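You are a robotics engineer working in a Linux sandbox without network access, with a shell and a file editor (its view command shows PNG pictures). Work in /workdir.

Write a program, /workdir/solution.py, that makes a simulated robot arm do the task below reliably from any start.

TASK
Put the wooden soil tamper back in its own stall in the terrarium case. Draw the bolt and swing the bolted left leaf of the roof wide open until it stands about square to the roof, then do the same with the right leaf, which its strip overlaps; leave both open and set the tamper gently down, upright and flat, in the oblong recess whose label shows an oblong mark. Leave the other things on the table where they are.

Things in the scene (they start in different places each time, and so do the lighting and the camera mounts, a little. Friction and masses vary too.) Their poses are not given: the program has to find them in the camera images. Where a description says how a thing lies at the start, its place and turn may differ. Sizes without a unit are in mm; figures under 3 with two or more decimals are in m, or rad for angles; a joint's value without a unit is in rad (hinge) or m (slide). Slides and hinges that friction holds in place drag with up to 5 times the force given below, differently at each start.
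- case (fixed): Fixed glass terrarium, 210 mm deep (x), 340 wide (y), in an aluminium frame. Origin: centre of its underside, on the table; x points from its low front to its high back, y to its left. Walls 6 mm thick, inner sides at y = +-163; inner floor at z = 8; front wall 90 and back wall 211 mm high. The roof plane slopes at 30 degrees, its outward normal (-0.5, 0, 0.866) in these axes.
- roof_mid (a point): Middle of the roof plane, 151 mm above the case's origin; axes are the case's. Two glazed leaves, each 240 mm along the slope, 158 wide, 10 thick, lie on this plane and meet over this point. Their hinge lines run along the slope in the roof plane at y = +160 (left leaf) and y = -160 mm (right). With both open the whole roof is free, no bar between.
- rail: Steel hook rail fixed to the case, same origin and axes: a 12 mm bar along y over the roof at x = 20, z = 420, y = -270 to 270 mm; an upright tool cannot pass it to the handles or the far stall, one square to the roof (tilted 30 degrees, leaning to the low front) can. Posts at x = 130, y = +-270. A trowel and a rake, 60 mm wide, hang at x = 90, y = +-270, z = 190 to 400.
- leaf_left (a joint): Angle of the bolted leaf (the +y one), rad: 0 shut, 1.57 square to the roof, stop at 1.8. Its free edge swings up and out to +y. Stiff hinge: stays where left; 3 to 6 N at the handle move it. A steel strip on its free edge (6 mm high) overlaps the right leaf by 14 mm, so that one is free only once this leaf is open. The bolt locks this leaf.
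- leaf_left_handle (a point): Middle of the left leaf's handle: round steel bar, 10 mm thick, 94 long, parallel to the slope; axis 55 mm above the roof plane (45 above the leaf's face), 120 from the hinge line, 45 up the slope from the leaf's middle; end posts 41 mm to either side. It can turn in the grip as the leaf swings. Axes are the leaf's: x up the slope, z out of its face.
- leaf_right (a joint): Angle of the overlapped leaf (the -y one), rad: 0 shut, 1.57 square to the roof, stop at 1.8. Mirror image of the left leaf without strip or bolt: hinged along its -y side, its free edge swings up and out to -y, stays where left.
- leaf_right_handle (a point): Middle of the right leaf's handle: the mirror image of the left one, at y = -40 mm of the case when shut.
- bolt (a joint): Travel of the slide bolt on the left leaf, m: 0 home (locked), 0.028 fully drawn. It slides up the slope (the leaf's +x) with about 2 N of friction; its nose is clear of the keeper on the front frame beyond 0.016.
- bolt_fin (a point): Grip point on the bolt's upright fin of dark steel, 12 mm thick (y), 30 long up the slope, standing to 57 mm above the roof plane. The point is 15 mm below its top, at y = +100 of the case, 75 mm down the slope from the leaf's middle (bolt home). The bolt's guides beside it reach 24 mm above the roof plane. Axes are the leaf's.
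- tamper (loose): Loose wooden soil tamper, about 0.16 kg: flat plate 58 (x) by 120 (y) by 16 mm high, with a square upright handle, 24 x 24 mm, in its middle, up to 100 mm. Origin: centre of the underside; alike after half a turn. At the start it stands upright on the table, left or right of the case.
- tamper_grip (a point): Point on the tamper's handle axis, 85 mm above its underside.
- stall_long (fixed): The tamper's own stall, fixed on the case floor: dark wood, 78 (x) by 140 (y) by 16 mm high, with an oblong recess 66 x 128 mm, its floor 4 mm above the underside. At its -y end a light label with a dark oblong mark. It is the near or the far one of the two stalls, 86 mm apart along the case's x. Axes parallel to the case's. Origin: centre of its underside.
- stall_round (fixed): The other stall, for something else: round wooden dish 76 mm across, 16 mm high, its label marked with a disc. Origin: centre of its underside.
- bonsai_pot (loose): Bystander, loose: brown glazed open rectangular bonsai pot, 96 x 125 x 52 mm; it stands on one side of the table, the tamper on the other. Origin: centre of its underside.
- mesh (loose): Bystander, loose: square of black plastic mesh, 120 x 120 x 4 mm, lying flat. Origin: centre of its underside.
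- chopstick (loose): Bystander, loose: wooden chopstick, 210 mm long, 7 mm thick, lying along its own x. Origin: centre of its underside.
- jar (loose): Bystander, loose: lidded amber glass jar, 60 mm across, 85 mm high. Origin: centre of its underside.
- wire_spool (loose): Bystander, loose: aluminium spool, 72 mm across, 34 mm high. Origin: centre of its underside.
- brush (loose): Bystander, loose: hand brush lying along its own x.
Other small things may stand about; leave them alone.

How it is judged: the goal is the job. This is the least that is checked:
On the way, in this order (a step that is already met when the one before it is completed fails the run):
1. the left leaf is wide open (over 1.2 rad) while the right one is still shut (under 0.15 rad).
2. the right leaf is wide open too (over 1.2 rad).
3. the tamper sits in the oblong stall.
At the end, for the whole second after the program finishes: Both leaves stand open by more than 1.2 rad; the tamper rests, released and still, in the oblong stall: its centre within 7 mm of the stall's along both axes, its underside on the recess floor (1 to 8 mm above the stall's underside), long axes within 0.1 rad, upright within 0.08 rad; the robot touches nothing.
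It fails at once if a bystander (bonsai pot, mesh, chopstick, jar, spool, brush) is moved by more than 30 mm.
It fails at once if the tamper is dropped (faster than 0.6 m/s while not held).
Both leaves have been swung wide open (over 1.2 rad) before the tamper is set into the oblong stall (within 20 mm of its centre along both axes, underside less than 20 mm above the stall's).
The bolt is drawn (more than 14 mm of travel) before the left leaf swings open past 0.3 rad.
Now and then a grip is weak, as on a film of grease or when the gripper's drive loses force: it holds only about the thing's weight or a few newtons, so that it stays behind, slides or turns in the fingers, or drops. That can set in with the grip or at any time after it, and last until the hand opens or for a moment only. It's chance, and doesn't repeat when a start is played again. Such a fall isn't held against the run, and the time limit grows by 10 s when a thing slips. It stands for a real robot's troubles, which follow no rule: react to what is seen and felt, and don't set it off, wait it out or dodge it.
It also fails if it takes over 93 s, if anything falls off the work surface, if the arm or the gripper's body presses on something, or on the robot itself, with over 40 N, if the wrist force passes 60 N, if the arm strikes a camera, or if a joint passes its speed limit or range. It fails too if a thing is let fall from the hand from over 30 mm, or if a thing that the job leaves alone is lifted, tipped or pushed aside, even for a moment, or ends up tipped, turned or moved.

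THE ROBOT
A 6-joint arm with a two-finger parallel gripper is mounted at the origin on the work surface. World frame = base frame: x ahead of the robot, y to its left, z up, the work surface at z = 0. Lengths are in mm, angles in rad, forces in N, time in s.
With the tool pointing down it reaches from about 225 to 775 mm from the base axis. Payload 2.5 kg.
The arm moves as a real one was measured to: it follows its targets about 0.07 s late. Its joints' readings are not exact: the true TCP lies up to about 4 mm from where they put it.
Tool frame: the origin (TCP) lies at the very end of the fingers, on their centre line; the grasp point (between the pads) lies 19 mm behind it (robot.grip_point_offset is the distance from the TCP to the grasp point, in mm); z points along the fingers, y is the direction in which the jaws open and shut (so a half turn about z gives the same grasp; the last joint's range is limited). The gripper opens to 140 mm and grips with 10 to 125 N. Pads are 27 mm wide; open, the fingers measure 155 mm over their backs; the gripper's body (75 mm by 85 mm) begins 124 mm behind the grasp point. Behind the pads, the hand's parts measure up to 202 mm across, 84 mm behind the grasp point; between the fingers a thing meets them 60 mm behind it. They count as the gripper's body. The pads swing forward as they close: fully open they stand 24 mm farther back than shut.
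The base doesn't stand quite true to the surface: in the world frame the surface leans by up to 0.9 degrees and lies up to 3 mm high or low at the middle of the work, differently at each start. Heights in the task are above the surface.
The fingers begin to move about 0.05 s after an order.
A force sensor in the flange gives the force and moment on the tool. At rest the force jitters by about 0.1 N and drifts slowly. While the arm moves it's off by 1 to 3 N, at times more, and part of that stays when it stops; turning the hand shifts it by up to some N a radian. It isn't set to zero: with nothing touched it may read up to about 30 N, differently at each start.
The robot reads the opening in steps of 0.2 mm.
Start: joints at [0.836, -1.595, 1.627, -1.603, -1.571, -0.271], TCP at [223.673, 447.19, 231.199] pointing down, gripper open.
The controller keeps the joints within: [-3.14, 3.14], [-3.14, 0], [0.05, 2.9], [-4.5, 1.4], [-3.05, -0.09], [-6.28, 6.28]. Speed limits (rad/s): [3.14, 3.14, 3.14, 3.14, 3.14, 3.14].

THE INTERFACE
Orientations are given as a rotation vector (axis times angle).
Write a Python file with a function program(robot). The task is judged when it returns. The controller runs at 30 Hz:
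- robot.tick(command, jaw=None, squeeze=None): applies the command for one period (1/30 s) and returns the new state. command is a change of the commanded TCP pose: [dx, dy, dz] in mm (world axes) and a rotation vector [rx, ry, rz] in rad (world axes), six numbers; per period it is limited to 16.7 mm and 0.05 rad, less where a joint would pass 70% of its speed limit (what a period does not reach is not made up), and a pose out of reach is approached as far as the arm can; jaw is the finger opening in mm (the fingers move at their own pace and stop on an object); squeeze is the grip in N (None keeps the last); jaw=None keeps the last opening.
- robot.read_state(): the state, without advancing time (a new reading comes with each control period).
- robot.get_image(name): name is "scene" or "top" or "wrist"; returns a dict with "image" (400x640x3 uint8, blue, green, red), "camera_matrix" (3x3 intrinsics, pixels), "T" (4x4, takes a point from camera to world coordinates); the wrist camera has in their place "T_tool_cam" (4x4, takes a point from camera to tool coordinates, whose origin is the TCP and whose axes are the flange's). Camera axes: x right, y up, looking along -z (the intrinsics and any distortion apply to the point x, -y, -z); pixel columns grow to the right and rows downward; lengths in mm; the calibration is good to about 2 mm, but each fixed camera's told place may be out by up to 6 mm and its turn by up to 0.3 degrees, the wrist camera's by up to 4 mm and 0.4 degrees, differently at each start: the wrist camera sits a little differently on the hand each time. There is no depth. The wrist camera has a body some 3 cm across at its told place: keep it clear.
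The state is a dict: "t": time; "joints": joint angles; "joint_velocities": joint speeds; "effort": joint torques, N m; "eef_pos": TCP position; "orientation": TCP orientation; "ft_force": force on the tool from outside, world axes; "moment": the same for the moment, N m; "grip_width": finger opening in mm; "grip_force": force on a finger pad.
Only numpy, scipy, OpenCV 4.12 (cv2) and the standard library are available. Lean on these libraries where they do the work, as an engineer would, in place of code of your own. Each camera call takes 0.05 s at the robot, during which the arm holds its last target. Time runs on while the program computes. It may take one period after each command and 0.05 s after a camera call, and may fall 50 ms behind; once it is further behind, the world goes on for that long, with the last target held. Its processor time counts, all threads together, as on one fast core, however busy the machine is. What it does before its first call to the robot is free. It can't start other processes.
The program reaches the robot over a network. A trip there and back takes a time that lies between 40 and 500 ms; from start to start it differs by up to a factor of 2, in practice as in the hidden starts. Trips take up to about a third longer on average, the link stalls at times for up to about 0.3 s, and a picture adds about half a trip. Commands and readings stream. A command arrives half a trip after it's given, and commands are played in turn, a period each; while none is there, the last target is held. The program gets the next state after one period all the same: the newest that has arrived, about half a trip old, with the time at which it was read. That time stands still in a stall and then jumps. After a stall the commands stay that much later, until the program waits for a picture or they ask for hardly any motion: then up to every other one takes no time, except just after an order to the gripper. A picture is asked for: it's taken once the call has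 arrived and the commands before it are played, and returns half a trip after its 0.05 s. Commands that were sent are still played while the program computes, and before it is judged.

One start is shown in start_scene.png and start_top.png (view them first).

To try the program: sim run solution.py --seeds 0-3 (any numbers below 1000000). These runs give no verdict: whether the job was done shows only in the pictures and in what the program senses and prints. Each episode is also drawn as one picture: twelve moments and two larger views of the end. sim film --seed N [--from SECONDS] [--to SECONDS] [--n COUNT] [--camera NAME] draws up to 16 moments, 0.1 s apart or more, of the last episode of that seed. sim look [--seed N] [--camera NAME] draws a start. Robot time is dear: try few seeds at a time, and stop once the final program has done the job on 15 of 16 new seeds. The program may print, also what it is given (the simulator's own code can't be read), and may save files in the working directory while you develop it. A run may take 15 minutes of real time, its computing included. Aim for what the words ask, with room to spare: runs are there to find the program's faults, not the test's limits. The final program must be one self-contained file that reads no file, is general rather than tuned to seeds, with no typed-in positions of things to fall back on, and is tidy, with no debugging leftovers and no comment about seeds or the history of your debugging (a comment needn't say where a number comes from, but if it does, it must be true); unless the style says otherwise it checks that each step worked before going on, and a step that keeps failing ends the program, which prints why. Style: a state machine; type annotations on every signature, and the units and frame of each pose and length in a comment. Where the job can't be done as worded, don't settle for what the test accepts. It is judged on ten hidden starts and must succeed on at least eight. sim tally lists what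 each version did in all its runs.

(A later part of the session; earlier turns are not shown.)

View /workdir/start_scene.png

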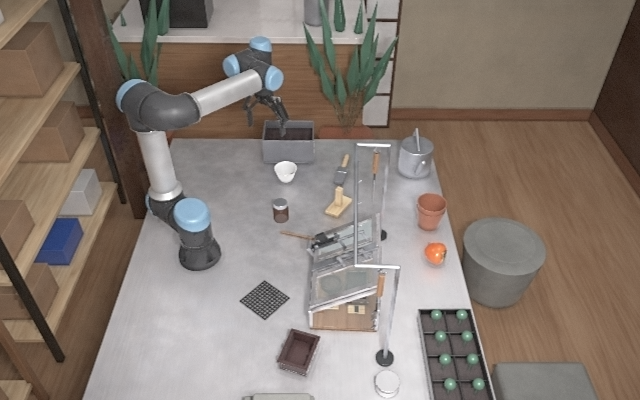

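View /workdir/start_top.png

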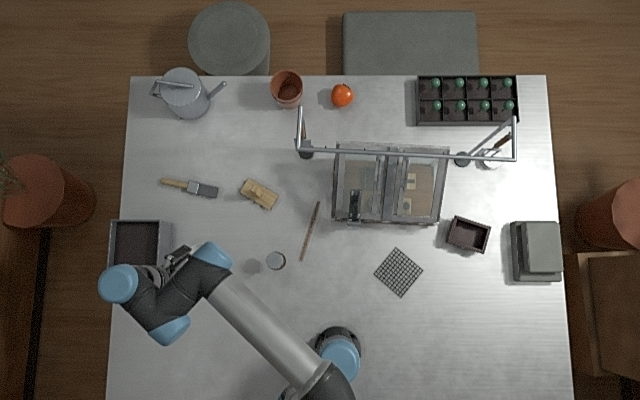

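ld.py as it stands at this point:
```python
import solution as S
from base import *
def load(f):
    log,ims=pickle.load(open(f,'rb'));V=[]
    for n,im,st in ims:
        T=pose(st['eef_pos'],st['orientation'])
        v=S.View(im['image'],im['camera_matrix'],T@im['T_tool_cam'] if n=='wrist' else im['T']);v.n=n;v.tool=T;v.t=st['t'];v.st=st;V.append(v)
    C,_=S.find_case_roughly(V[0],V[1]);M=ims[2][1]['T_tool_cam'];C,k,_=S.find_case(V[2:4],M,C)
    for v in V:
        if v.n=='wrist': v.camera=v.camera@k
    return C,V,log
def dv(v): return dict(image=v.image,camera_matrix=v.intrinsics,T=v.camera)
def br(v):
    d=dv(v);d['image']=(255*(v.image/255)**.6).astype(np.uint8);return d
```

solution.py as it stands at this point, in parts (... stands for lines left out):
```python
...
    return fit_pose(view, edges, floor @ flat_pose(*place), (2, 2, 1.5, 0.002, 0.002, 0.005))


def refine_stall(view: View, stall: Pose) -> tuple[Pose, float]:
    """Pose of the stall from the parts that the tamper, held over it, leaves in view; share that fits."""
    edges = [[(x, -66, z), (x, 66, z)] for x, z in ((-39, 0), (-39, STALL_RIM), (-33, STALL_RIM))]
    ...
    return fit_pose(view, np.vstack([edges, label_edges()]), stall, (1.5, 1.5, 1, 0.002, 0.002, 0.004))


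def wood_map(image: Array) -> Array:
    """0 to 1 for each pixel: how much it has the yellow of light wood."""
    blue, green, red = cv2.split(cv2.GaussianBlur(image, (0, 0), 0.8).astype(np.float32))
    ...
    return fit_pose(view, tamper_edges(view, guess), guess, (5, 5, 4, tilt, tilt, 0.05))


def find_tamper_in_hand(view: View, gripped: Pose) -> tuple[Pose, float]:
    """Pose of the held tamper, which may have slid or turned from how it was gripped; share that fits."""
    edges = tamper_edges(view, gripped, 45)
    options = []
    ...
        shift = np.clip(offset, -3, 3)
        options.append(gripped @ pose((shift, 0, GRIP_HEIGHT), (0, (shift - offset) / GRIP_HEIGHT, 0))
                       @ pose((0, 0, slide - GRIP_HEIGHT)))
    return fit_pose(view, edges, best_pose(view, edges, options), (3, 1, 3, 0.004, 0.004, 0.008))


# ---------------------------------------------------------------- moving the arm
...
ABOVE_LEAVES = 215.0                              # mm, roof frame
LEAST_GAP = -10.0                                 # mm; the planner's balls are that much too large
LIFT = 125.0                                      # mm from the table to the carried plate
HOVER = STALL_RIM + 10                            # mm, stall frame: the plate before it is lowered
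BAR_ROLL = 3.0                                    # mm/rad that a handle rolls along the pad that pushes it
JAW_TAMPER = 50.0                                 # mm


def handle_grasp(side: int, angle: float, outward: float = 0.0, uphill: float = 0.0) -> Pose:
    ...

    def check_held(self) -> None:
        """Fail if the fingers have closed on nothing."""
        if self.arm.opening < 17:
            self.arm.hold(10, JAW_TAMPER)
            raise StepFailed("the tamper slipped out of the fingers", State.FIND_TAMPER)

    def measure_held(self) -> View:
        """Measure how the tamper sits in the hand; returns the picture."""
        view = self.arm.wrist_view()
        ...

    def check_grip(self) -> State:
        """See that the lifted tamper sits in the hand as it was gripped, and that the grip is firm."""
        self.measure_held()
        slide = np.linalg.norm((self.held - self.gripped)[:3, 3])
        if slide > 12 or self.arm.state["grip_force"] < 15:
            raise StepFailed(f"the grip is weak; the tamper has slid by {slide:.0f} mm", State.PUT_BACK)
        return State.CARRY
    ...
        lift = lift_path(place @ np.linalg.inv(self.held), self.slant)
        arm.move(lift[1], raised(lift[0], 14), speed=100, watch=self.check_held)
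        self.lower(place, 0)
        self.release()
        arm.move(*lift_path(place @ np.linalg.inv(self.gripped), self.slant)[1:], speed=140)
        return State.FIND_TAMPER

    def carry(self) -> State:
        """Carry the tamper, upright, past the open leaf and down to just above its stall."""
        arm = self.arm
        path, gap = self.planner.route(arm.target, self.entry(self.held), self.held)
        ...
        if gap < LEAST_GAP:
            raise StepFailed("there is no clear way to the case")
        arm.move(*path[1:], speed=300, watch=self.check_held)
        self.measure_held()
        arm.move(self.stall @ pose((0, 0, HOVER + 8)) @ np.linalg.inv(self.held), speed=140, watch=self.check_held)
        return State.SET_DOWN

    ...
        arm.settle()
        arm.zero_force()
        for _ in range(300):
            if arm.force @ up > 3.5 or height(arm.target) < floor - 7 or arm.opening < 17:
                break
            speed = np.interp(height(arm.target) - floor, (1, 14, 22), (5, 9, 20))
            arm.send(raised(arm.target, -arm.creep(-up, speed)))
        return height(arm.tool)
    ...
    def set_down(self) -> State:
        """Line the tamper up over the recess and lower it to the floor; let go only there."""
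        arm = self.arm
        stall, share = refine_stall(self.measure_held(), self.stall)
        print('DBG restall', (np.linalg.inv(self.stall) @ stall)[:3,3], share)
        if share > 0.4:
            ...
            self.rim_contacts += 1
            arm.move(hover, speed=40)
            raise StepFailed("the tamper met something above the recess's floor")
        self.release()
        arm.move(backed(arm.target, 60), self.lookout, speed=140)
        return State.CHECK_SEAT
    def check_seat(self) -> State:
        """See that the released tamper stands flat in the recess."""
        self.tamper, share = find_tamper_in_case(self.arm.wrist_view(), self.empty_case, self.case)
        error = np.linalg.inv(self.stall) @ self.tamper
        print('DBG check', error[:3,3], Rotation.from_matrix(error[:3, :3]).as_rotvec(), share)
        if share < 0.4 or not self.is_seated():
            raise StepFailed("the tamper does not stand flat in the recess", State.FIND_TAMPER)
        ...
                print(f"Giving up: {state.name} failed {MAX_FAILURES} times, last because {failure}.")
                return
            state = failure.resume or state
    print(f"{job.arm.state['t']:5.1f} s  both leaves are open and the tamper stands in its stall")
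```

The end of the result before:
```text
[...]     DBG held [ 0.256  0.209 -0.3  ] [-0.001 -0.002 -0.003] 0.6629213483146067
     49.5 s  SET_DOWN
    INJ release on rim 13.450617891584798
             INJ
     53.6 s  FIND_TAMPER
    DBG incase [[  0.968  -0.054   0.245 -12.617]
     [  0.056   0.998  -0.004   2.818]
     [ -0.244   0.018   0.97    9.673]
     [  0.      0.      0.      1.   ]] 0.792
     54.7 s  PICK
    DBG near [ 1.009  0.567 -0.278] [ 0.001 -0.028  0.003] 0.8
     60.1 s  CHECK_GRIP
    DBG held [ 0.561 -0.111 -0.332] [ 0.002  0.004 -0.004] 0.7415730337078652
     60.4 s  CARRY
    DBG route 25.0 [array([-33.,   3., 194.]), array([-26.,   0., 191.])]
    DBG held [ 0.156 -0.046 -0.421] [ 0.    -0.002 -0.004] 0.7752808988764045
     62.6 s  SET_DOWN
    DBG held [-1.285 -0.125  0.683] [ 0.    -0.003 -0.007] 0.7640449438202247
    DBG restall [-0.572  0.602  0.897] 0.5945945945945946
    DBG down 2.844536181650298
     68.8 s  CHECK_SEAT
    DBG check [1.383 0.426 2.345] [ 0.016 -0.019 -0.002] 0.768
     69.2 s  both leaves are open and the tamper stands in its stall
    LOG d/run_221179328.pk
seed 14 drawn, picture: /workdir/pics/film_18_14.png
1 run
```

```bash
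cd /workdir; cat > t11.py <<'E'
from ld import *
C,V,log=load('d/run_221051870.pk');W=[v for v in V if v.n=='wrist'];G=S.tamper_grasp(np.radians(30));o=[]
for v in W[-4:-1]:
    T,q=S.find_tamper_in_hand(v.within(v.tool),np.linalg.inv(G));print(v.t,(G@T)[:3,3],q)
    o.append(np.vstack([draw(br(v),S.tamper_edges(v,v.tool@T,45),v.tool@T,4)[500:1100,1000:1700],cv2.resize(v.image,None,fx=4,fy=4,interpolation=2)[500:1100,1000:1700]]))
cv2.imwrite('m.png',np.hstack(o));print(min(l[3]['grip_force'] for l in log if 64<l[3]['t']<73))
E
python3 t11.py
```

View /workdir/m.png

```text
64.0 [ 1.17  -0.857  0.478] 0.7640449438202247
68.6417 [ 2.797 -0.367 -1.36 ] 0.7528089887640449
70.05 [-10.167  -0.203   4.039] 0.5617977528089888
52.26373317563382
```

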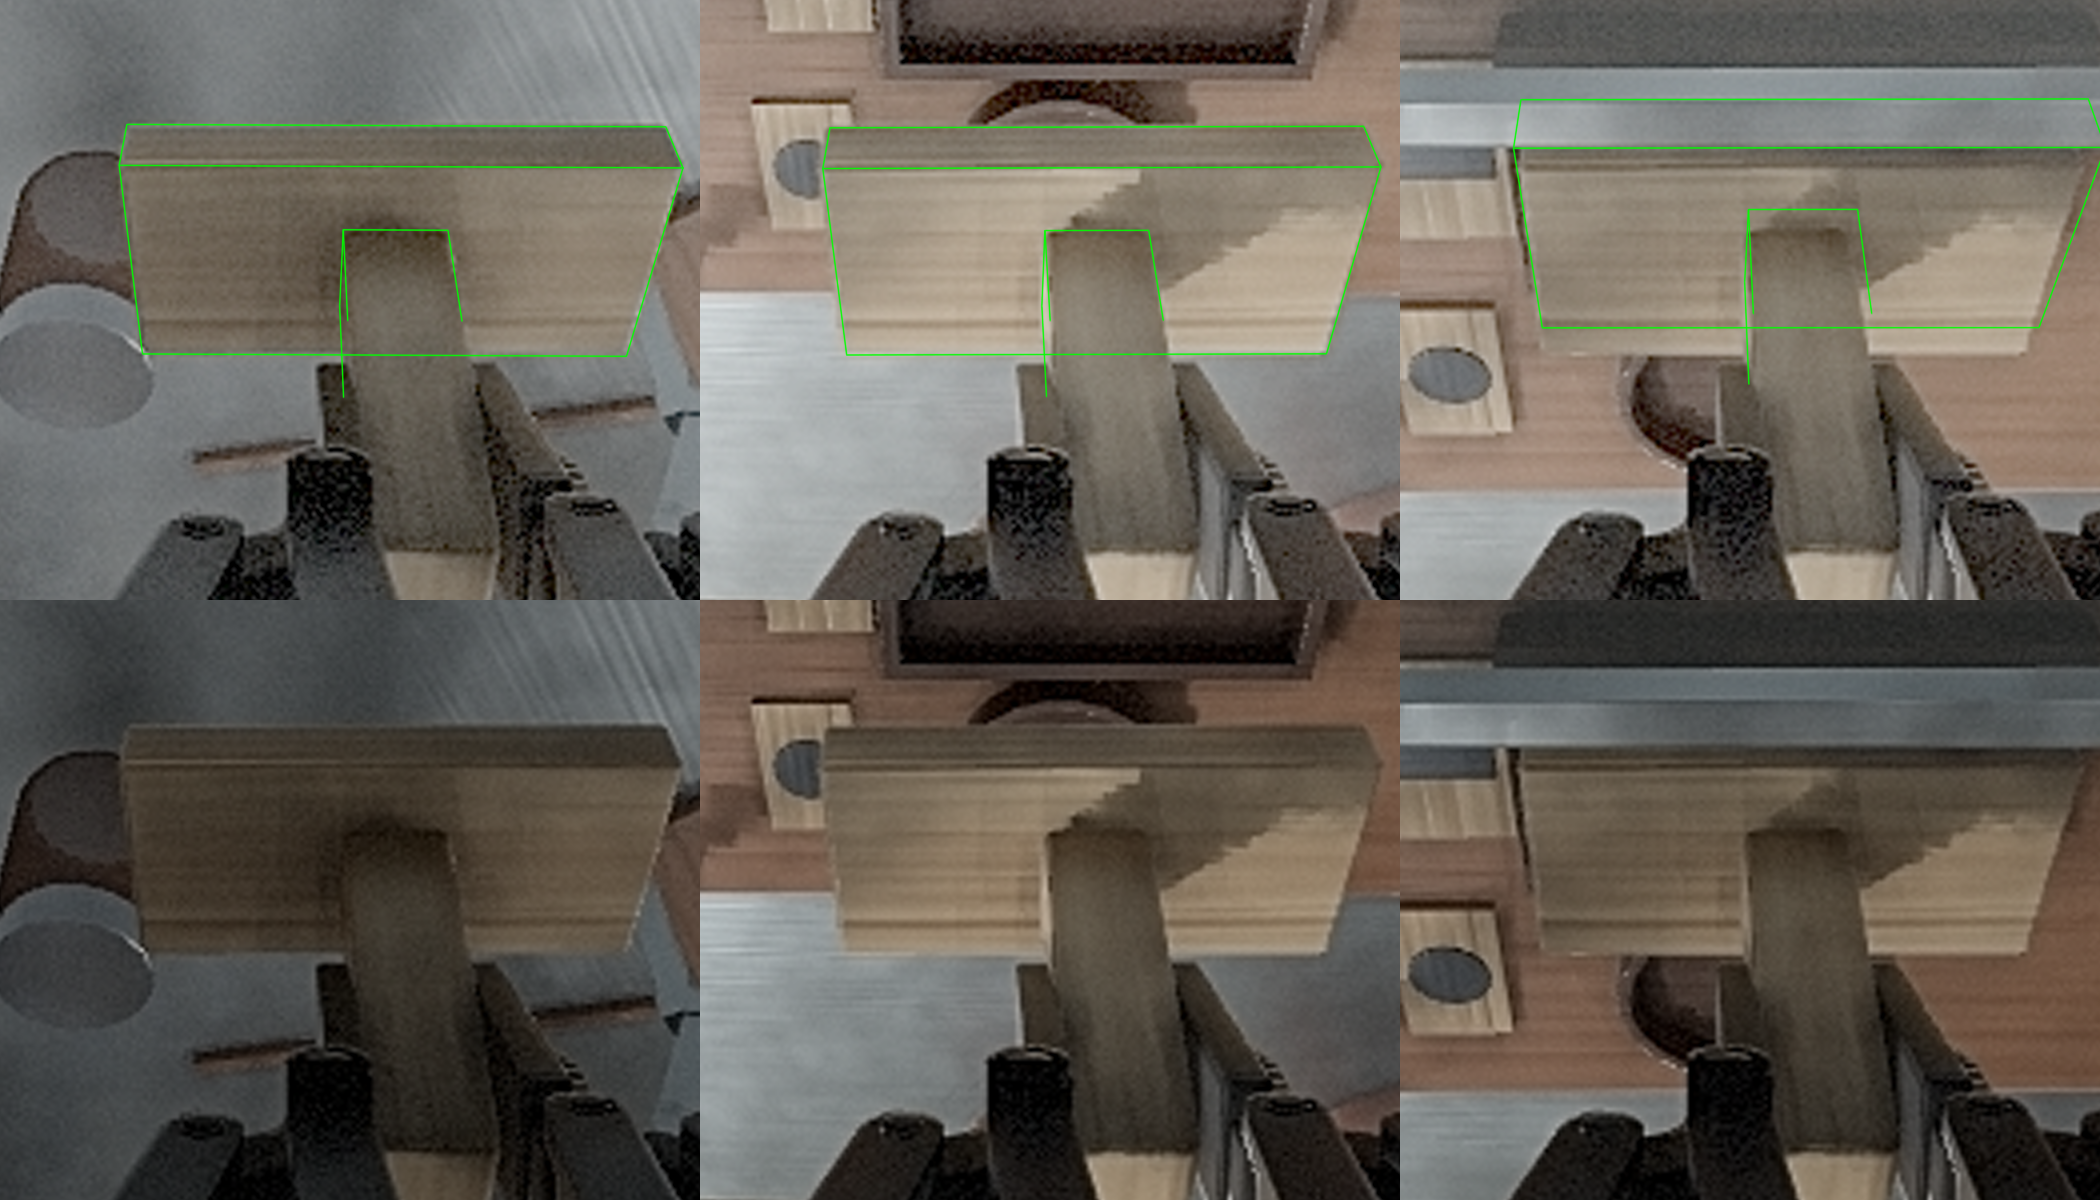

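```bash
cd /workdir; cat > e6.py <<'E'
exec(open('ed.py').read())
import re
between("def refine_stall","def wood_map","")
rep('''def find_tamper_in_hand(view: View, gripped: Pose) -> tuple[Pose, float]:
    """Pose of the held tamper, which may have slid or turned from how it was gripped; share that fits."""''','''def find_tamper_in_hand(view: View, gripped: Pose, last: Pose) -> tuple[Pose, float]:
    """Pose of the held tamper and the share of its edges that fit; view and poses in the tool frame.

    It is looked for where it was `last` seen and wherever it may have slid or turned to since it was `gripped`.
    """''')
rep('''    return fit_pose(view, edges, best_pose(view, edges, options), (3, 1, 3, 0.004, 0.004, 0.008))
''','''    stayed, slid = (fit_pose(view, edges, guess, (3, 1, 3, 0.004, 0.004, 0.008))
                    for guess in (last, best_pose(view, edges, options)))
    return slid if slid[1] > stayed[1] + 0.1 else stayed
''')
between("    def measure_held(","    def pick(",'''    def measure_held(self) -> None:
        """Measure how the tamper sits in the hand."""
        view = self.arm.wrist_view().within(self.arm.tool)
        self.check_held()
        held, share = find_tamper_in_hand(view, self.gripped, self.held)
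        if share < 0.4:
            raise StepFailed("the tamper in the hand is not made out")
        self.held = held

''')
rep('''        self.measure_held()
        arm.move(self.stall @ pose((0, 0, HOVER + 8)) @ np.linalg.inv(self.held), speed=140, watch=self.check_held)
''','')
rep('"""Carry the tamper, upright, past the open leaf and down to just above its stall."""','"""Carry the tamper, upright, past the open leaf and over the case."""')
between("        stall, share = refine_stall","        self.release()\n        arm.move(backed(arm.target, 60)",'''        arm.move(self.entry(self.held), speed=140, watch=self.check_held)
        self.measure_held()
        nudge = NUDGES[self.rim_contacts % len(NUDGES)]
        hover = self.stall @ pose((*nudge, HOVER)) @ np.linalg.inv(self.held)
        arm.move(hover, speed=120, watch=self.check_held)
        height = self.lower(self.stall, RECESS_FLOOR)
        if height > (RECESS_FLOOR + STALL_RIM) / 2 and arm.opening > JAW_EMPTY:
            self.rim_contacts += 1
            arm.move(raised(hover, 10), speed=80)
            raise StepFailed(f"the tamper touched {height - RECESS_FLOOR:.0f} mm above the recess's floor")
''')
rep("HOVER = STALL_RIM + 10 ","HOVER = STALL_RIM + 14 ")
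rep("JAW_TAMPER = 50.0                                 # mm\n",'''JAW_TAMPER = 50.0                                 # mm, opening around the tamper's handle
JAW_EMPTY = 17.0                                  # mm; closed further, the fingers have lost the tamper
NUDGES = ((0, 0), (0, 0), (3, 0), (-3, 0))        # mm, stall frame: offsets tried after touching the rim
''')
s=s.replace("opening < 17","opening < JAW_EMPTY")
rep("(1, 14, 22), (5, 9, 20))","(1, 14, 24), (5, 9, 25))")
rep('''        error = np.linalg.inv(self.stall) @ self.tamper
''','')
s=re.sub(r"\n[^\n]*print\('DBG[^\n]*","",s)
between('''    print(f"{job.arm.state['t']:5.1f} s  both''',None,'''    x, y, z = apply(np.linalg.inv(job.stall), job.tamper[:3, 3])
    print(f"{job.arm.state['t']:5.1f} s  Done: leaves at {job.leaf_angles[LEFT]:.2f} and "
          f"{job.leaf_angles[RIGHT]:.2f} rad, tamper at ({x:.1f}, {y:.1f}, {z:.1f}) mm in its stall.")
''')
save()
E
python3 e6.py; cat > t12.py <<'E'
from ld import *
import sys
for f in sorted(glob.glob('d/run_22*')):
    C,V,log=load(f);H=[v for v in V if v.n=='wrist' and 17<v.st['grip_width']<26];L=None
    for v in H[:2]:
        lean=np.arccos(-H[0].tool[2,2]);G=S.tamper_grasp(lean);g=np.linalg.inv(G)
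        T,q=S.find_tamper_in_hand(v.within(v.tool),g,g if L is None else L);L=T;print((G@T)[:3,3].round(1),round(q,2),end=' ')
    if H: # wrong starting belief: pretend it was gripped 20 mm higher
        g2=g@pose((0,0,20));T,q=S.find_tamper_in_hand(v.within(v.tool),g2,g2);print('slid',(G@T)[:3,3].round(1),round(q,2))
D=pickle.load(open(sorted(glob.glob('d/p2*'))[0],'rb'))
class Rb:
    def read_state(s): return D['w'][0]['s']
    def tick(s,*a,**k): return s.read_state()
rng=np.random.default_rng(0);bad=0;gaps=[];from collections import Counter;cn=Counter();ts=[];cam=[]
for i in range(300):
    C=S.flat_pose(rng.uniform(485,680),rng.uniform(-110,140),rng.uniform(-.2,.2))
    while 1:
        T=S.flat_pose(rng.uniform(370,610),rng.choice([-1,1])*rng.uniform(245,490),rng.uniform(0,3.14));L=np.linalg.inv(C)@T
        if abs(L[1,3])>270 and L[0,3]<20: break
    J=S.Job(Rb());J.case=C;J.planner=S.Planner(C);J.tamper=T;J.stall=C@pose((43*(-1)**i,8,8))
    try:
        h=lambda s,a:J.roof@S.handle_grasp(s,a);P=[J.arm.target,S.raised(J.arm.target,99),J.over_roof(-10,60,170)@pose(r=(0,0,.9)),J.over_roof(0,30,110),J.over_roof(-75,100,86)]
        for s in(1,-1): P+=[h(s,0),h(s,.8),h(s,1.57),J.above_leaves(S.backed(h(s,1.57),45)),J.over_roof(20,0,215)]
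        S.trajectory(P,350);t=time.process_time();p=J.plan_pick();ts.append(time.process_time()-t);held=np.linalg.inv(p.grasp);lift=S.lift_path(p.tamper@p.grasp,p.slant)
        gaps.append(min(J.planner.clearance(lift),J.planner.clearance(p.path,held)));cn[(round(np.degrees(np.arccos(-p.grasp[2,2]))),p.slant)]+=1
        if gaps[-1]<5: print('tight',gaps[-1],L[:2,3].round(),round(S.yaw_of(L),2))
        for q in S.trajectory(P+[J.lookout]+p.path[::-1]+lift[::-1],350)[::6]:
            k=S.arm_shape(q)[1];c=ap(q,(76,-25,-226));cam.append(np.linalg.norm(k[0]+np.linspace(0,1,20)[:,None]*(k[1]-k[0])-c,axis=1).min())
    except S.StepFailed as e: bad+=1;print(e,C[:2,3].round(),L[:2,3].round(),round(S.yaw_of(L),2))
print(bad,np.percentile(gaps,[1,5,10]),cn,max(ts),'cam-forearm',min(cam))
E
python3 t12.py
```

```bash
cd /workdir; cat solution.py; awk 'length>120{print FILENAME": "FNR}' solution.py
```

```text
[ 0.2 -0.3  1. ] 0.61 [ 0.7 -0.7  0.1] 0.73 slid [ 1.  -0.5 -0.3] 0.71
[-0.4 -0.3 -0.2] 0.71 [-0.4 -0.6  0.3] 0.66 slid [-0.5 -0.5  0.2] 0.64
[-1.8  0.   4.1] 0.69 [-2.2 -0.   4.3] 0.55 slid [-1.2 -0.2 21.3] 0.45
[ 3.3 -0.2 -3.6] 0.66 [ 2.5 -0.6 -3.3] 0.81 slid [ 2.6 -0.5 -3.4] 0.76
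[-0.5  0.6  1.6] 0.81 [-0.3  0.8  0.6] 0.71 slid [-0.6  0.8  1.1] 0.78
[ 2.3 -0.1 -0.6] 0.71 [ 2.2 -0.1 -0.6] 0.7 slid [ 2.2 -0.1 -0.6] 0.73
[0.2 0.1 0.1] 0.76 [-0.6 -0.   1. ] 0.67 slid [-0.5 -0.1  0.8] 0.63
[-0.5 -0.5  1.2] 0.74 [-1.4 -0.4  1.8] 0.73 slid [-1.4 -0.4  1.8] 0.69
[-0.3  0.   0.9] 0.79 [-0.2  0.1 -0.2] 0.71 slid [-0.1  0.1 -0.3] 0.7
[ 0.1 -0.9  2.2] 0.71 [ 1. -1.  1.] 0.73 slid [ 1.3 -0.9  0.7] 0.71
[ 2.2  0.3 -1.5] 0.8 [ 0.5  0.2 -0.4] 0.62 slid [ 0.4  0.2 -0.4] 0.65
the path leaves the arm's reach [678. -64.] [-169. -272.] 2.37
tight -8.71092572640356 [ 18. 271.] -0.08
tight -1.5726697840292339 [-60. 309.] 1.01
the tamper cannot be reached [577. 114.] [-31. 304.] 1.01
tight 0.44509703468924045 [-125. -281.] 2.19
tight -8.545553355796507 [  9. 342.] 0.19
the tamper cannot be reached [566. -22.] [-11. 276.] 0.86
the tamper cannot be reached [492.  93.] [ 14. 374.] 0.86
the tamper cannot be reached [500.  60.] [ -3. 284.] 1.14
the tamper cannot be reached [558.  52.] [ -8. 338.] 1.18
tight -3.491548095949298 [ 13. 387.] 0.46
tight -1.6634877860609265 [-24. 280.] 1.42
6 [-1.791 14.327 21.002] Counter({(30, np.float64(0.0)): 245, (23, np.float64(0.0)): 26, (12, np.float64(0.0)): 8, (30, np.float64(60.0)): 4, (45, np.float64(0.0)): 4, (38, np.float64(0.0)): 3, (23, np.float64(60.0)): 2, (45, np.float64(60.0)): 1, (12, np.float64(60.0)): 1}) 1.2469048060000034 cam-forearm 99.94253461114806
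```

```text
"""Open the terrarium's two roof leaves and set the soil tamper into its oblong stall.

Units: mm, rad, N, s; picture coordinates in pixels (column, row).
A Pose is a 4x4 matrix that takes points from the frame it describes to its parent frame,
which is the world unless a comment says otherwise. Frames:
  world   the robot's base; z up
  case    centre of the case's underside; x to its back, y to its left, z up
  roof    middle of the roof plane; x up the slope, y as the case's, z out of the roof
  leaf    the roof frame, carried along by a leaf as it swings
  tool    the TCP; z along the fingers, y along the jaws' travel, camera on the +x side
  tamper, stall   centre of the underside; y along the long side, z up
"""
from __future__ import annotations

from collections import Counter
from dataclasses import dataclass
from enum import Enum, auto
from functools import partial
from typing import Any, Callable, Sequence

import cv2
import numpy as np
from scipy.ndimage import convolve1d
from scipy.optimize import least_squares
from scipy.spatial import cKDTree
from scipy.spatial.transform import Rotation, Slerp

Array = np.ndarray
Pose = np.ndarray
Vector = Sequence[float] | np.ndarray

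cv2.setNumThreads(1)


# ---------------------------------------------------------------- geometry

def pose(shift: Vector = (0, 0, 0), turn: Vector = (0, 0, 0)) -> Pose:
    """Pose from a shift (mm) and a rotation vector (rad), both in the parent frame."""
    result = np.eye(4)
    result[:3, :3] = cv2.Rodrigues(np.asarray(turn, float))[0]
    result[:3, 3] = shift
    return result


def flat_pose(x: float, y: float, yaw: float) -> Pose:
    """Pose on the parent's z = 0 plane (mm, mm, rad)."""
    return pose((x, y, 0), (0, 0, yaw))


def apply(frame: Pose, points: Any) -> Array:
    """Points (..., 3; mm) of a frame, in its parent frame."""
    return np.asarray(points, float) @ frame[:3, :3].T + frame[:3, 3]


def turn_between(start: Pose, end: Pose) -> Array:
    """Rotation vector (rad, parent axes) from one orientation to another."""
    return Rotation.from_matrix(end[:3, :3] @ start[:3, :3].T).as_rotvec()


def yaw_of(frame: Pose) -> float:
    """Heading (rad) of a frame's x axis in its parent frame."""
    return float(np.arctan2(frame[1, 0], frame[0, 0]))


def grid(*axes: Vector) -> Array:
    """Every combination of the axes' values, one to a row."""
    return np.stack(np.meshgrid(*axes, indexing="ij"), -1).reshape(-1, len(axes))


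def around(reach: float, step: float) -> Array:
    """Values from -reach to reach, in the arguments' unit."""
    return np.arange(-reach, reach + step / 2, step)


def sample(segments: Any, step: float) -> tuple[Array, Array]:
    """Points about `step` mm apart on segments (n, 2, 3; mm), and their unit directions."""
    points, directions = [], []
    for start, end in np.asarray(segments, float):
        length = np.linalg.norm(end - start)
        count = max(1, round(length / step))
        points.append(start + np.outer((np.arange(count) + 0.5) / count, end - start))
        directions.append(np.tile((end - start) / length, (count, 1)))
    return np.vstack(points), np.vstack(directions)


def rectangle(half_x: float, half_y: float, z: float) -> Array:
    """The four sides (mm) of a level rectangle centred on the z axis."""
    corners = np.array([(1, 1, 1), (1, -1, 1), (-1, -1, 1), (-1, 1, 1)]) * (half_x, half_y, z)
    return np.stack([corners, np.roll(corners, -1, 0)], 1)


def box_edges(box: Any, eye: Array) -> Array:
    """The edges of a box (two opposite corners) that can be seen from a point; all in mm, one frame."""
    box = np.asarray(box, float)
    faces_eye = np.array([eye < box[0], eye > box[1]])
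    edges = []
    for axis in range(3):
        a, b = (axis + 1) % 3, (axis + 2) % 3
        for i, j in grid([0, 1], [0, 1]):
            if faces_eye[i, a] or faces_eye[j, b]:
                edge = box.copy()
                edge[:, a], edge[:, b] = box[i, a], box[j, b]
                edges.append(edge)
    return np.array(edges)


def interpolate(waypoints: list[Pose], at: Array) -> Array:
    """Poses at fractional waypoint numbers along straight lines through the waypoints."""
    stack, knots = np.array(waypoints), np.arange(len(waypoints))
    poses = np.tile(np.eye(4), (len(at), 1, 1))
    poses[:, :3, :3] = Slerp(knots, Rotation.from_matrix(stack[:, :3, :3]))(at).as_matrix()
    poses[:, :3, 3] = np.stack([np.interp(at, knots, stack[:, k, 3]) for k in range(3)], 1)
    return poses


def raised(frame: Pose, height: float) -> Pose:
    """A pose moved up the parent's z axis by `height` mm."""
    return pose((0, 0, height)) @ frame


def backed(tool: Pose, distance: float) -> Pose:
    """A tool pose drawn back along the fingers by `distance` mm."""
    return tool @ pose((0, 0, -distance))


# ---------------------------------------------------------------- the things

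LEFT, RIGHT = 1, -1                               # sign of a leaf's y
ROOF = pose((0, 0, 151), (0, -np.pi / 6, 0))      # roof frame in the case frame
DOWN = pose(turn=(0, np.pi, 0))                   # tool along -z of its parent, camera on the -x side
HINGE_Y = 160.0                                   # mm, roof frame
HANDLE = np.array([45.0, 40.0, 55.0])             # mm, leaf frame; y is mirrored for the right leaf
SQUARE = np.pi / 2                                # rad, leaf angle aimed for
FIN_HOME, FIN_Y, BOLT_TRAVEL = -75.0, 100.0, 28.0  # mm, roof frame
CASE_FLOOR = 8.0                                  # mm, case frame
RECESS_FLOOR, STALL_RIM = 4.0, 16.0               # mm, stall frame
LABEL = np.array([0.0, -90.0, 0.0])               # mm, stall frame: middle of the label's underside
GRIP_HEIGHT = 72.0                                # mm, tamper frame: where its handle is gripped
# Opposite corners (mm, tamper frame) of the tamper's plate and handle, less a little for their rounded edges.
PLATE = ((-28.6, -59.6, 0.4), (28.6, 59.6, 15.6))
STEM = ((-11.6, -11.6, 16), (11.6, 11.6, 99.6))


def leaf_pose(side: int, angle: float) -> Pose:
    """Leaf frame in the roof frame at a leaf angle (rad)."""
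    hinge = np.array([0, side * HINGE_Y, 0])
    return pose(hinge, (-side * angle, 0, 0)) @ pose(-hinge)


def rail_segments() -> Array:
    """Axes of the rail, its arms and its posts (mm, case frame)."""
    segments = [[(20, -270, 420), (20, 270, 420)]]
    for y in (-270, 270):
        segments += [[(20, y, 420), (130, y, 420)], [(130, y, 420), (130, y, 20)]]
    return np.array(segments, float)


def obstacle_points() -> Array:
    """Points (mm, case frame) on the case, its open leaves, the rail and the hanging tools."""
    segments = list(rail_segments())
    for side in (LEFT, RIGHT):
        leaf = [[(-120, side * y, 10), (120, side * y, 10)] for y in range(-14, 161, 14)]
        leaf += [[(-2, side * 40, z), (92, side * 40, z)] for z in (30, 45, 60)]
        if side == LEFT:
            leaf += [[(-125, 100, 22), (-20, 100, 22)], [(-90, 100, 57), (-30, 100, 57)]]
        segments += list(apply(ROOF @ leaf_pose(side, SQUARE), leaf))
        segments += [[(90, side * y, 190), (90, side * y, 400)] for y in (240, 270, 300)]
        segments += [[(x, side * 170, 0), (x, side * 170, 151 + 0.577 * x)] for x in range(-105, 106, 15)]
    for x, top in ((-105, 90), (105, 211)):
        segments += [[(x, -170, z), (x, 170, z)] for z in range(top, 0, -20)]
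    segments += list(apply(ROOF, [[(-135, 80, 32), (-135, 125, 32)]]))
    return sample(segments, 12)[0]


# ---------------------------------------------------------------- the arm's kinematics

# Link lengths (mm) of a UR5e; the last runs from the wrist to the TCP.
SHOULDER, UPPER_ARM, FOREARM, WRIST_1, WRIST_2, TOOL = 162.5, 425.0, 392.2, 133.3, 99.7, 343.4
JOINT_LOW = np.array([-3.14, -3.14, 0.05, -4.5, -3.05])      # rad, the first five joints
JOINT_HIGH = np.array([3.14, 0.0, 2.9, 1.4, -0.09])


def arm_shape(tool: Pose) -> tuple[Array, Array] | None:
    """Joint angles (rad) and link ends from elbow to wrist (mm, world); None if out of reach."""
    along = tool[:3, 2]
    wrist = tool[:3, 3] - TOOL * along
    radius = np.hypot(wrist[0], wrist[1])
    if radius < WRIST_1 + 20:
        return None
    base = np.arctan2(wrist[1], wrist[0]) - np.arcsin(WRIST_1 / radius)
    out, across = np.array([np.cos(base), np.sin(base), 0]), np.array([-np.sin(base), np.cos(base), 0])
    link = np.cross(across, along)
    link /= np.linalg.norm(link)
    inner = wrist + WRIST_2 * link
    r, h = inner @ out, inner[2] - SHOULDER
    cosine = (r * r + h * h - UPPER_ARM ** 2 - FOREARM ** 2) / (2 * UPPER_ARM * FOREARM)
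    if abs(cosine) > 1:
        return None
    elbow = np.arccos(cosine)
    lift = -np.arctan2(h, r) - np.arctan2(FOREARM * np.sin(elbow), UPPER_ARM + FOREARM * cosine)
    bend = np.arctan2(link[2], -link @ out) - np.pi / 2 - lift - elbow
    joints = np.array([base, lift, elbow, (bend + 4.7) % (2 * np.pi) - 4.7, -np.arccos(across @ along),
                       np.arctan2(-across @ tool[:3, 0], -across @ tool[:3, 1])])
    if np.any(joints[:5] < JOINT_LOW + 0.1) or np.any(joints[:5] > JOINT_HIGH - 0.1):
        return None
    knee = UPPER_ARM * np.cos(lift) * out + (0, 0, SHOULDER - UPPER_ARM * np.sin(lift))
    return joints, np.array([knee, inner - WRIST_1 * across, inner, wrist])


# Balls (x, y, z, radius; mm, tool frame) that cover the hand, a third open, and its camera.
HAND_BALLS = np.array(
    [(0, s * y, z, r) for s in (1, -1) for y, z, r in ((24, -12, 16), (26, -40, 16), (40, -70, 22),
                                                       (50, -100, 22), (48, -130, 22), (30, -160, 24))]
    + [(0, 0, z, 45) for z in range(-170, -340, -30)] + [(76, -25, -226, 28)], float)
# Balls (mm, tamper frame) that cover the tamper's plate, with room for it to slide in the grip.
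PLATE_BALLS = np.column_stack([grid((-17, 17), around(48, 24), [8]), np.full(10, 22.0)])


class Planner:
    """Finds tool paths that keep the robot clear of the case, its open leaves and the rail."""

    AMPLE = 25.0                                  # mm of clearance beyond which more is no better

    def __init__(self, case: Pose) -> None:
        self.case = case
        self.obstacles = cKDTree(apply(case, obstacle_points()))

    def clearance(self, waypoints: list[Pose], held: Pose | None = None) -> float:
        """Least gap (mm) along a path that ends over the case; -inf if the arm cannot follow it.

        `held` is the tamper's pose in the tool frame, if it is carried.
        """
        balls = HAND_BALLS
        if held is not None:
            balls = np.vstack([balls, np.column_stack([apply(held, PLATE_BALLS[:, :3]), PLATE_BALLS[:, 3]])])
        poses = interpolate(waypoints, np.linspace(0, len(waypoints) - 1, 8 * len(waypoints) - 7))
        shapes = [arm_shape(p) for p in poses]
        if any(shape is None for shape in shapes):
            return -np.inf
        joints, links = (np.array(part) for part in zip(*shapes))
        last_joint = np.unwrap(joints[:, 5])
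        last_joint += last_joint[-1] % (2 * np.pi) - 2 * np.pi - last_joint[-1]   # negative over the case
        if last_joint.min() < -6.1 or joints[:, 2].min() < 0.4 or np.hypot(*links[:, 3, :2].T).min() < 190:
            return -np.inf
        arm = np.concatenate([links[:, :-1] + f * np.diff(links, axis=1) for f in np.linspace(0, 1, 7)], 1)
        hand = np.array([apply(p, balls[:, :3]) for p in poses])
        return float(min(self.obstacles.query(arm, distance_upper_bound=100)[0].min() - 56, self.AMPLE,
                         (self.obstacles.query(hand, distance_upper_bound=80)[0] - balls[:, 3]).min()))

    def route(self, outside: Pose, inside: Pose, held: Pose | None = None) -> tuple[list[Pose], float]:
        """Tool waypoints (world) from anywhere to a pose over the case, and their clearance (mm)."""
        start, end = (np.linalg.inv(self.case) @ p for p in (outside, inside))
        side = np.sign(start[1, 3])
        options = [[outside, inside]]
        for x, z, turned in grid((-150, -200, -250), (200, 270, 340, 410), (1, 0.5)):
            before, behind = interpolate([start, end], np.array([turned, 1]))
            before[:3, 3], behind[:3, 3] = (x, side * 290, z), (x + 30, side * 70, z)
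            options.append([outside, self.case @ before, self.case @ behind, inside])
        options.sort(key=lambda path: np.linalg.norm(np.diff(np.array(path)[:, :3, 3], axis=0), axis=1).sum())
        enough = min(self.clearance([p, p], held) for p in (outside, inside)) - 1
        best = options[0], -np.inf
        for path in options:
            gap = self.clearance(path, held)
            if gap > best[1]:
                best = path, gap
            if gap >= enough:
                break
        return best


# ---------------------------------------------------------------- pictures

@dataclass
class View:
    """A picture and where it was taken from."""
    image: Array            # blue, green, red
    intrinsics: Array       # pixels
    camera: Pose            # camera frame in the world

    def moved(self, change: Pose) -> View:
        """The same picture with its camera's pose changed (camera frame)."""
        return View(self.image, self.intrinsics, self.camera @ change)

    def within(self, frame: Pose) -> View:
        """The same picture, with `frame` taking the place of the world."""
        return View(self.image, self.intrinsics, np.linalg.inv(frame) @ self.camera)

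    def project(self, points: Array) -> Array:
        """Pixels of world points (..., 3; mm)."""
        local = (points - self.camera[:3, 3]) @ self.camera[:3, :3]
        ray = local[..., :2] / local[..., 2:] * (-1, 1)
        return ray * np.diag(self.intrinsics)[:2] + self.intrinsics[:2, 2]

    def on_level(self, pixel: Vector, z: float) -> Array:
        """World point (mm) at height z (mm) that a pixel shows."""
        ray = self.camera[:3, :3] @ (np.linalg.solve(self.intrinsics, [*pixel, 1]) * (1, -1, -1))
        return self.camera[:3, 3] + ray * (z - self.camera[2, 3]) / ray[2]


def lookup(image: Array, pixels: Array) -> Array:
    """Interpolated values of an image at pixels (rows, columns, 2); zero outside it."""
    return cv2.remap(image, pixels.astype(np.float32), None, cv2.INTER_LINEAR)


def placed(points: Array, places: Array) -> Array:
    """Points (n, 3; mm) moved to each place (m, 3: x mm, y mm, yaw rad); shape (m, n, 3)."""
    cos, sin = np.cos(places[:, 2:]), np.sin(places[:, 2:])
    x, y, z = points.T
    return np.stack(np.broadcast_arrays(places[:, :1] + cos * x - sin * y,
                                        places[:, 1:2] + sin * x + cos * y, z), -1)


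def best_place(score: Callable[[Array], Array], places: Array) -> tuple[Array, float]:
    """The row of `places` with the highest score, and that score."""
    scores = np.concatenate([score(part) for part in np.array_split(places, len(places) // 400 + 1)])
    return places[np.argmax(scores)], float(scores.max())
< truncated lines 317-898 >
...elf.fixed_views())
        if score < 0.2:
            raise StepFailed("the fixed cameras do not show the case")
        return State.LOCATE_CASE

    def locate_case(self) -> State:
        """Measure the case, and the wrist camera's true place, from two close views."""
        arm = self.arm
        arm.move(raised(arm.target, max(0, 330 - arm.target[2, 3])),
                 self.over_roof(-10, 60, 170) @ pose(turn=(0, 0, 0.9)), jaw=JAW_OPEN)
        views = [arm.wrist_view()]
        arm.move(self.over_roof(0, 30, 110))
        views.append(arm.wrist_view())
        case, correction, share = find_case(views, arm.mount, self.case)
        if share < 0.45:
            raise StepFailed("the roof's edges do not fit the wrist pictures", State.SURVEY)
        self.case, self.planner, arm.mount_correction = case, Planner(case), correction
        return State.DRAW_BOLT

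    def slide_fin(self, free_run: float) -> bool:
        """Slide the gripped fin uphill, briskly for `free_run` mm; True once the end stop is felt."""
        arm, uphill, sideways = self.arm, self.roof[:3, 0], self.roof[:3, 1:3].T
        travel = 0.0                                        # mm, as commanded
        for _ in range(300):
            drag = -arm.force @ uphill
            if arm.opening < 6 or travel > BOLT_TRAVEL + 10:
                break
            if drag > (20 if travel < free_run else 13.5):
                arm.move(pose(-1.5 * uphill) @ arm.target, speed=30)
                return travel >= free_run
            step = arm.creep(uphill, 30 if travel < free_run and drag < 12 else 5)
            travel += step
            arm.send(pose(step * uphill + yielding(sideways @ arm.force, 2) @ sideways) @ arm.target)
        return False

    def draw_bolt(self) -> State:
        """Grip the fin and slide the bolt to its end stop."""
        arm = self.arm
        # A bolt left part of the way is gripped at mid travel, where the pads always meet the fin.
        grasp = self.over_roof(FIN_HOME + self.bolt_touched * BOLT_TRAVEL / 2, FIN_Y, 31)
        arm.move(backed(grasp, 45), jaw=36)
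        arm.move(grasp, speed=100)
        try:
            arm.grip(12, 18)
            drawn = self.slide_fin(0 if self.bolt_touched else BOLT_TRAVEL - 4)
        finally:
            self.bolt_touched = True
            arm.open_to(36)
            arm.move(backed(arm.target, 55), speed=150)
        if not drawn:
            raise StepFailed("the bolt did not come to its end stop")
        return State.OPEN_LEFT

    def swing(self, side: int) -> float:
        """Swing the gripped leaf towards square, yielding across its arc; the angle (rad) the hand got to."""
        arm, angle = self.arm, self.leaf_angles[side]
        roof = arm.target @ np.linalg.inv(handle_grasp(side, angle))    # where the centred grip puts it
        offsets, rate = np.zeros(2), 0.0                                # mm outward and uphill; rad/s
        while angle < SQUARE and arm.opening > 3:
            load = np.linalg.norm(arm.force)
            if load > 44:
                rate = -0.15
                for _ in range(10):
                    angle += rate * PERIOD
                    arm.send(roof @ handle_grasp(side, angle, *offsets))
                break
            here = roof @ handle_grasp(side, angle)
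            axes = np.array([(roof @ handle_grasp(side, angle, *unit))[:3, 3] - here[:3, 3] for unit in np.eye(2)])
            offsets += yielding(axes @ arm.force, 3)
            wanted = min(0.08 + 2 * (SQUARE - angle), np.interp(load, (33, 41), (0.45, 0.03)))
            rate = min(wanted, rate + (0.08 if rate < 0.06 else 0.5) * PERIOD)
            angle += rate * PERIOD
            offsets[0] += BAR_ROLL * rate * PERIOD * (0.4 < angle < 1.4)
            arm.send(roof @ handle_grasp(side, angle, *offsets))
        arm.hold(4)
        return angle

    def open_leaf(self, side: int) -> None:
        """Open a leaf by its handle, let go, and check its angle with the cameras."""
        arm = self.arm
        least = most = self.leaf_angles[side]               # rad, what the hand's travel allows
        grasp = self.roof @ handle_grasp(side, least)
        jaw = np.interp(least, (0.7, 1.4), (48, 34))        # the leaf's face leaves less room as it rises
        approach = [backed(grasp, 50)]
        if least > 0.3:
            approach.insert(0, self.above_leaves(approach[0]))
        arm.move(*approach, jaw=jaw)
        try:
            arm.move(grasp, speed=100)
            arm.grip(10, 55)
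            most = self.swing(side)
            if arm.opening > 3:
                least = most
        except StepFailed as failure:
            print(f"         {failure}")
            least, most = least - 0.3, most + 0.3
        arm.open_to(32)
        arm.move(backed(arm.target, 45), speed=150)
        arm.move(self.above_leaves(arm.target), self.over_roof(20, 0, ABOVE_LEAVES))
        views = [arm.wrist_view(), *(aligned_to_rail(view, self.case) for view in self.fixed_views())]
        angle, score = find_leaf_angle(views, self.roof, side, least - 0.25, most + 0.1)
        self.leaf_angles[side] = angle
        if angle < SQUARE - 0.17 or score < 0.1:
            still_bolted = side == LEFT and least == most < 0.15
            raise StepFailed(f"the leaf stands at {angle:.2f} rad", State.DRAW_BOLT if still_bolted else None)

    def open_left(self) -> State:
        """Open the leaf that the bolt held."""
        self.open_leaf(LEFT)
        return State.OPEN_RIGHT

    def open_right(self) -> State:
        """Open the leaf that the left one's strip held."""
        self.open_leaf(RIGHT)
        return State.LOCATE_STALL

    def locate_stall(self) -> State:
        """Measure the oblong stall from close by."""
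        self.arm.move(self.lookout, jaw=JAW_TAMPER)
        view = self.empty_case = self.arm.wrist_view()
        self.stall, share = find_stall(view, self.case)
        if share < 0.45:
            raise StepFailed("no oblong stall with an oblong mark is seen")
        return State.FIND_TAMPER

    def find_tamper(self) -> State:
        """With the arm out of the way over the case, find the tamper on the table or, after a slip, in the case."""
        arm = self.arm
        if not np.allclose(arm.target, self.lookout):
            path, gap = self.planner.route(arm.target, self.lookout)
            if gap < LEAST_GAP:
                raise StepFailed("there is no clear way back over the case")
            arm.move(*path[1:], jaw=JAW_TAMPER)
        self.tamper, share = find_tamper_in_case(arm.wrist_view(), self.empty_case, self.case)
        self.in_case = share > 0.4
        if self.in_case:
            return State.DONE if self.is_seated() else State.PICK
        self.tamper, score = max((find_tamper_on_table(view, self.case) for view in self.fixed_views()),
                                 key=lambda found: found[1])
        if score < 0.45:
            raise StepFailed("no upright tamper is seen")
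        return State.PICK

    def plan_pick(self) -> PickPlan:
        """Choose the side and the lean from which the tamper can be both picked up and set down."""
        best, best_gap = None, LEAST_GAP
        tampers = sorted((self.tamper, self.tamper @ flat_pose(0, 0, np.pi)),
                         key=lambda tamper: -tamper[:3, 0] @ self.case[:3, 0])
        for slant, lean in grid((0, 60), np.radians((30, 23, 38, 45, 12))):
            grasp = tamper_grasp(lean)
            held = np.linalg.inv(grasp)
            at_stall = self.planner.clearance([self.entry(held), self.stall @ grasp])
            for tamper in tampers:
                lift = lift_path(tamper @ grasp, slant)
                gap = min(at_stall, self.planner.clearance(lift))
                if gap <= best_gap:
                    continue
                path, on_way = self.planner.route(lift[-1], self.entry(held), held)
                if min(gap, on_way) > best_gap:
                    best, best_gap = PickPlan(tamper, grasp, slant, path), min(gap, on_way)
                if best_gap > 18:
                    return best
        if best is None:
            raise StepFailed("the tamper cannot be reached", State.FIND_TAMPER)
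        return best

    def check_held(self) -> None:
        """Fail if the fingers have closed on nothing."""
        if self.arm.opening < JAW_EMPTY:
            self.arm.hold(10, JAW_TAMPER)
            raise StepFailed("the tamper slipped out of the fingers", State.FIND_TAMPER)

    def measure_held(self) -> None:
        """Measure how the tamper sits in the hand."""
        view = self.arm.wrist_view().within(self.arm.tool)
        self.check_held()
        held, share = find_tamper_in_hand(view, self.gripped, self.held)
        if share < 0.4:
            raise StepFailed("the tamper in the hand is not made out")
        self.held = held

    def pick(self) -> State:
        """Measure the tamper from above, grip it with the tool leaning as the rail demands, and lift it."""
        arm = self.arm
        plan = self.plan_pick()
        try:
            arm.move(*plan.path[::-1], jaw=JAW_TAMPER)
        except StepFailed as failure:
            raise StepFailed(str(failure), State.FIND_TAMPER) from failure
        self.tamper, share = find_tamper_near(arm.wrist_view(), plan.tamper, 3 if self.in_case else 30, 0.2,
                                              0.03 if self.in_case else 0.006)
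        if share < 0.45:
            raise StepFailed("the tamper is not where it was seen", State.FIND_TAMPER)
        lift = lift_path(self.tamper @ plan.grasp, plan.slant)
        try:
            arm.move(*lift[::-1], speed=140)
            arm.grip(24, 50)
        except StepFailed as failure:
            arm.open_to(JAW_TAMPER)
            arm.move(*lift[1:], speed=140)
            raise StepFailed(str(failure), State.FIND_TAMPER) from failure
        self.gripped = self.held = np.linalg.inv(plan.grasp)
        arm.move(*lift_path(arm.target, plan.slant)[1:], speed=140)
        self.check_held()
        self.slant = plan.slant
        return State.CHECK_GRIP

    def check_grip(self) -> State:
        """See that the lifted tamper sits in the hand as it was gripped, and that the grip is firm."""
        self.measure_held()
        slide = np.linalg.norm((self.held - self.gripped)[:3, 3])
        if slide > 12 or self.arm.state["grip_force"] < 15:
            raise StepFailed(f"the grip is weak; the tamper has slid by {slide:.0f} mm", State.PUT_BACK)
        return State.CARRY

    def put_back(self) -> State:
        """Stand the tamper where it was, to grip it anew."""
        arm, place = self.arm, self.tamper
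        lift = lift_path(place @ np.linalg.inv(self.held), self.slant)
        arm.move(lift[1], raised(lift[0], 14), speed=100, watch=self.check_held)
        self.lower(place, 0)
        self.release()
        arm.move(*lift_path(place @ np.linalg.inv(self.gripped), self.slant)[1:], speed=140)
        return State.FIND_TAMPER

    def carry(self) -> State:
        """Carry the tamper, upright, past the open leaf and over the case."""
        arm = self.arm
        path, gap = self.planner.route(arm.target, self.entry(self.held), self.held)
        if gap < LEAST_GAP:
            raise StepFailed("there is no clear way to the case")
        arm.move(*path[1:], speed=300, watch=self.check_held)
        return State.SET_DOWN

    def lower(self, place: Pose, floor: float) -> float:
        """Lower the tamper over a place (world) until it touches, as it should at the height `floor`.

        Returns the height of its underside then; heights are in mm along the place's z.
        """
        arm, up = self.arm, np.array([0.0, 0.0, 1.0])

        def height(tool: Pose) -> float:
            return float((np.linalg.inv(place) @ tool @ self.held)[2, 3])

        arm.settle()
        arm.zero_force()
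        for _ in range(300):
            if arm.force @ up > 3.5 or height(arm.target) < floor - 7 or arm.opening < JAW_EMPTY:
                break
            speed = np.interp(height(arm.target) - floor, (1, 14, 24), (5, 9, 25))
            arm.send(raised(arm.target, -arm.creep(-up, speed)))
        return height(arm.tool)

    def release(self) -> None:
        """Let go of the standing tamper without jogging it."""
        for jaw in np.arange(24, 32, 1.0):
            self.arm.hold(1, jaw)
        self.arm.open_to(JAW_TAMPER)

    def is_seated(self) -> bool:
        """Whether the tamper, as last seen, stands flat on the floor of the recess."""
        local = np.linalg.inv(self.stall) @ self.tamper
        turn = Rotation.from_matrix(local[:3, :3]).magnitude()
        return bool(np.abs(local[:2, 3]).max() < 6.5 and local[2, 3] < RECESS_FLOOR + 4.5 and turn < 0.07)

    def set_down(self) -> State:
        """Line the tamper up over the recess and lower it to the floor; let go only there."""
        arm = self.arm
        arm.move(self.entry(self.held), speed=140, watch=self.check_held)
        self.measure_held()
        nudge = NUDGES[self.rim_contacts % len(NUDGES)]
        hover = self.stall @ pose((*nudge, HOVER)) @ np.linalg.inv(self.held)
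        arm.move(hover, speed=120, watch=self.check_held)
        height = self.lower(self.stall, RECESS_FLOOR)
        if height > (RECESS_FLOOR + STALL_RIM) / 2 and arm.opening > JAW_EMPTY:
            self.rim_contacts += 1
            arm.move(raised(hover, 10), speed=80)
            raise StepFailed(f"the tamper touched {height - RECESS_FLOOR:.0f} mm above the recess's floor")
        self.release()
        arm.move(backed(arm.target, 60), self.lookout, speed=140)
        return State.CHECK_SEAT

    def check_seat(self) -> State:
        """See that the released tamper stands flat in the recess."""
        self.tamper, share = find_tamper_in_case(self.arm.wrist_view(), self.empty_case, self.case)
        if share < 0.4 or not self.is_seated():
            raise StepFailed("the tamper does not stand flat in the recess", State.FIND_TAMPER)
        return State.DONE


def program(robot: Any) -> None:
    """Run the state machine; a step that keeps failing ends it."""
    job, state = Job(robot), State.SURVEY
    failures: Counter[State] = Counter()
    while state is not State.DONE:
        print(f"{job.arm.state['t']:5.1f} s  {state.name}")
        try:
            state = getattr(job, state.name.lower())()
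        except StepFailed as failure:
            print(f"         {failure}")
            failures[state] += 1
            if failures[state] >= MAX_FAILURES:
                print(f"Giving up: {state.name} failed {MAX_FAILURES} times, last because {failure}.")
                return
            state = failure.resume or state
    x, y, z = apply(np.linalg.inv(job.stall), job.tamper[:3, 3])
    print(f"{job.arm.state['t']:5.1f} s  Done: leaves at {job.leaf_angles[LEFT]:.2f} and "
          f"{job.leaf_angles[RIGHT]:.2f} rad, tamper at ({x:.1f}, {y:.1f}, {z:.1f}) mm in its stall.")
```

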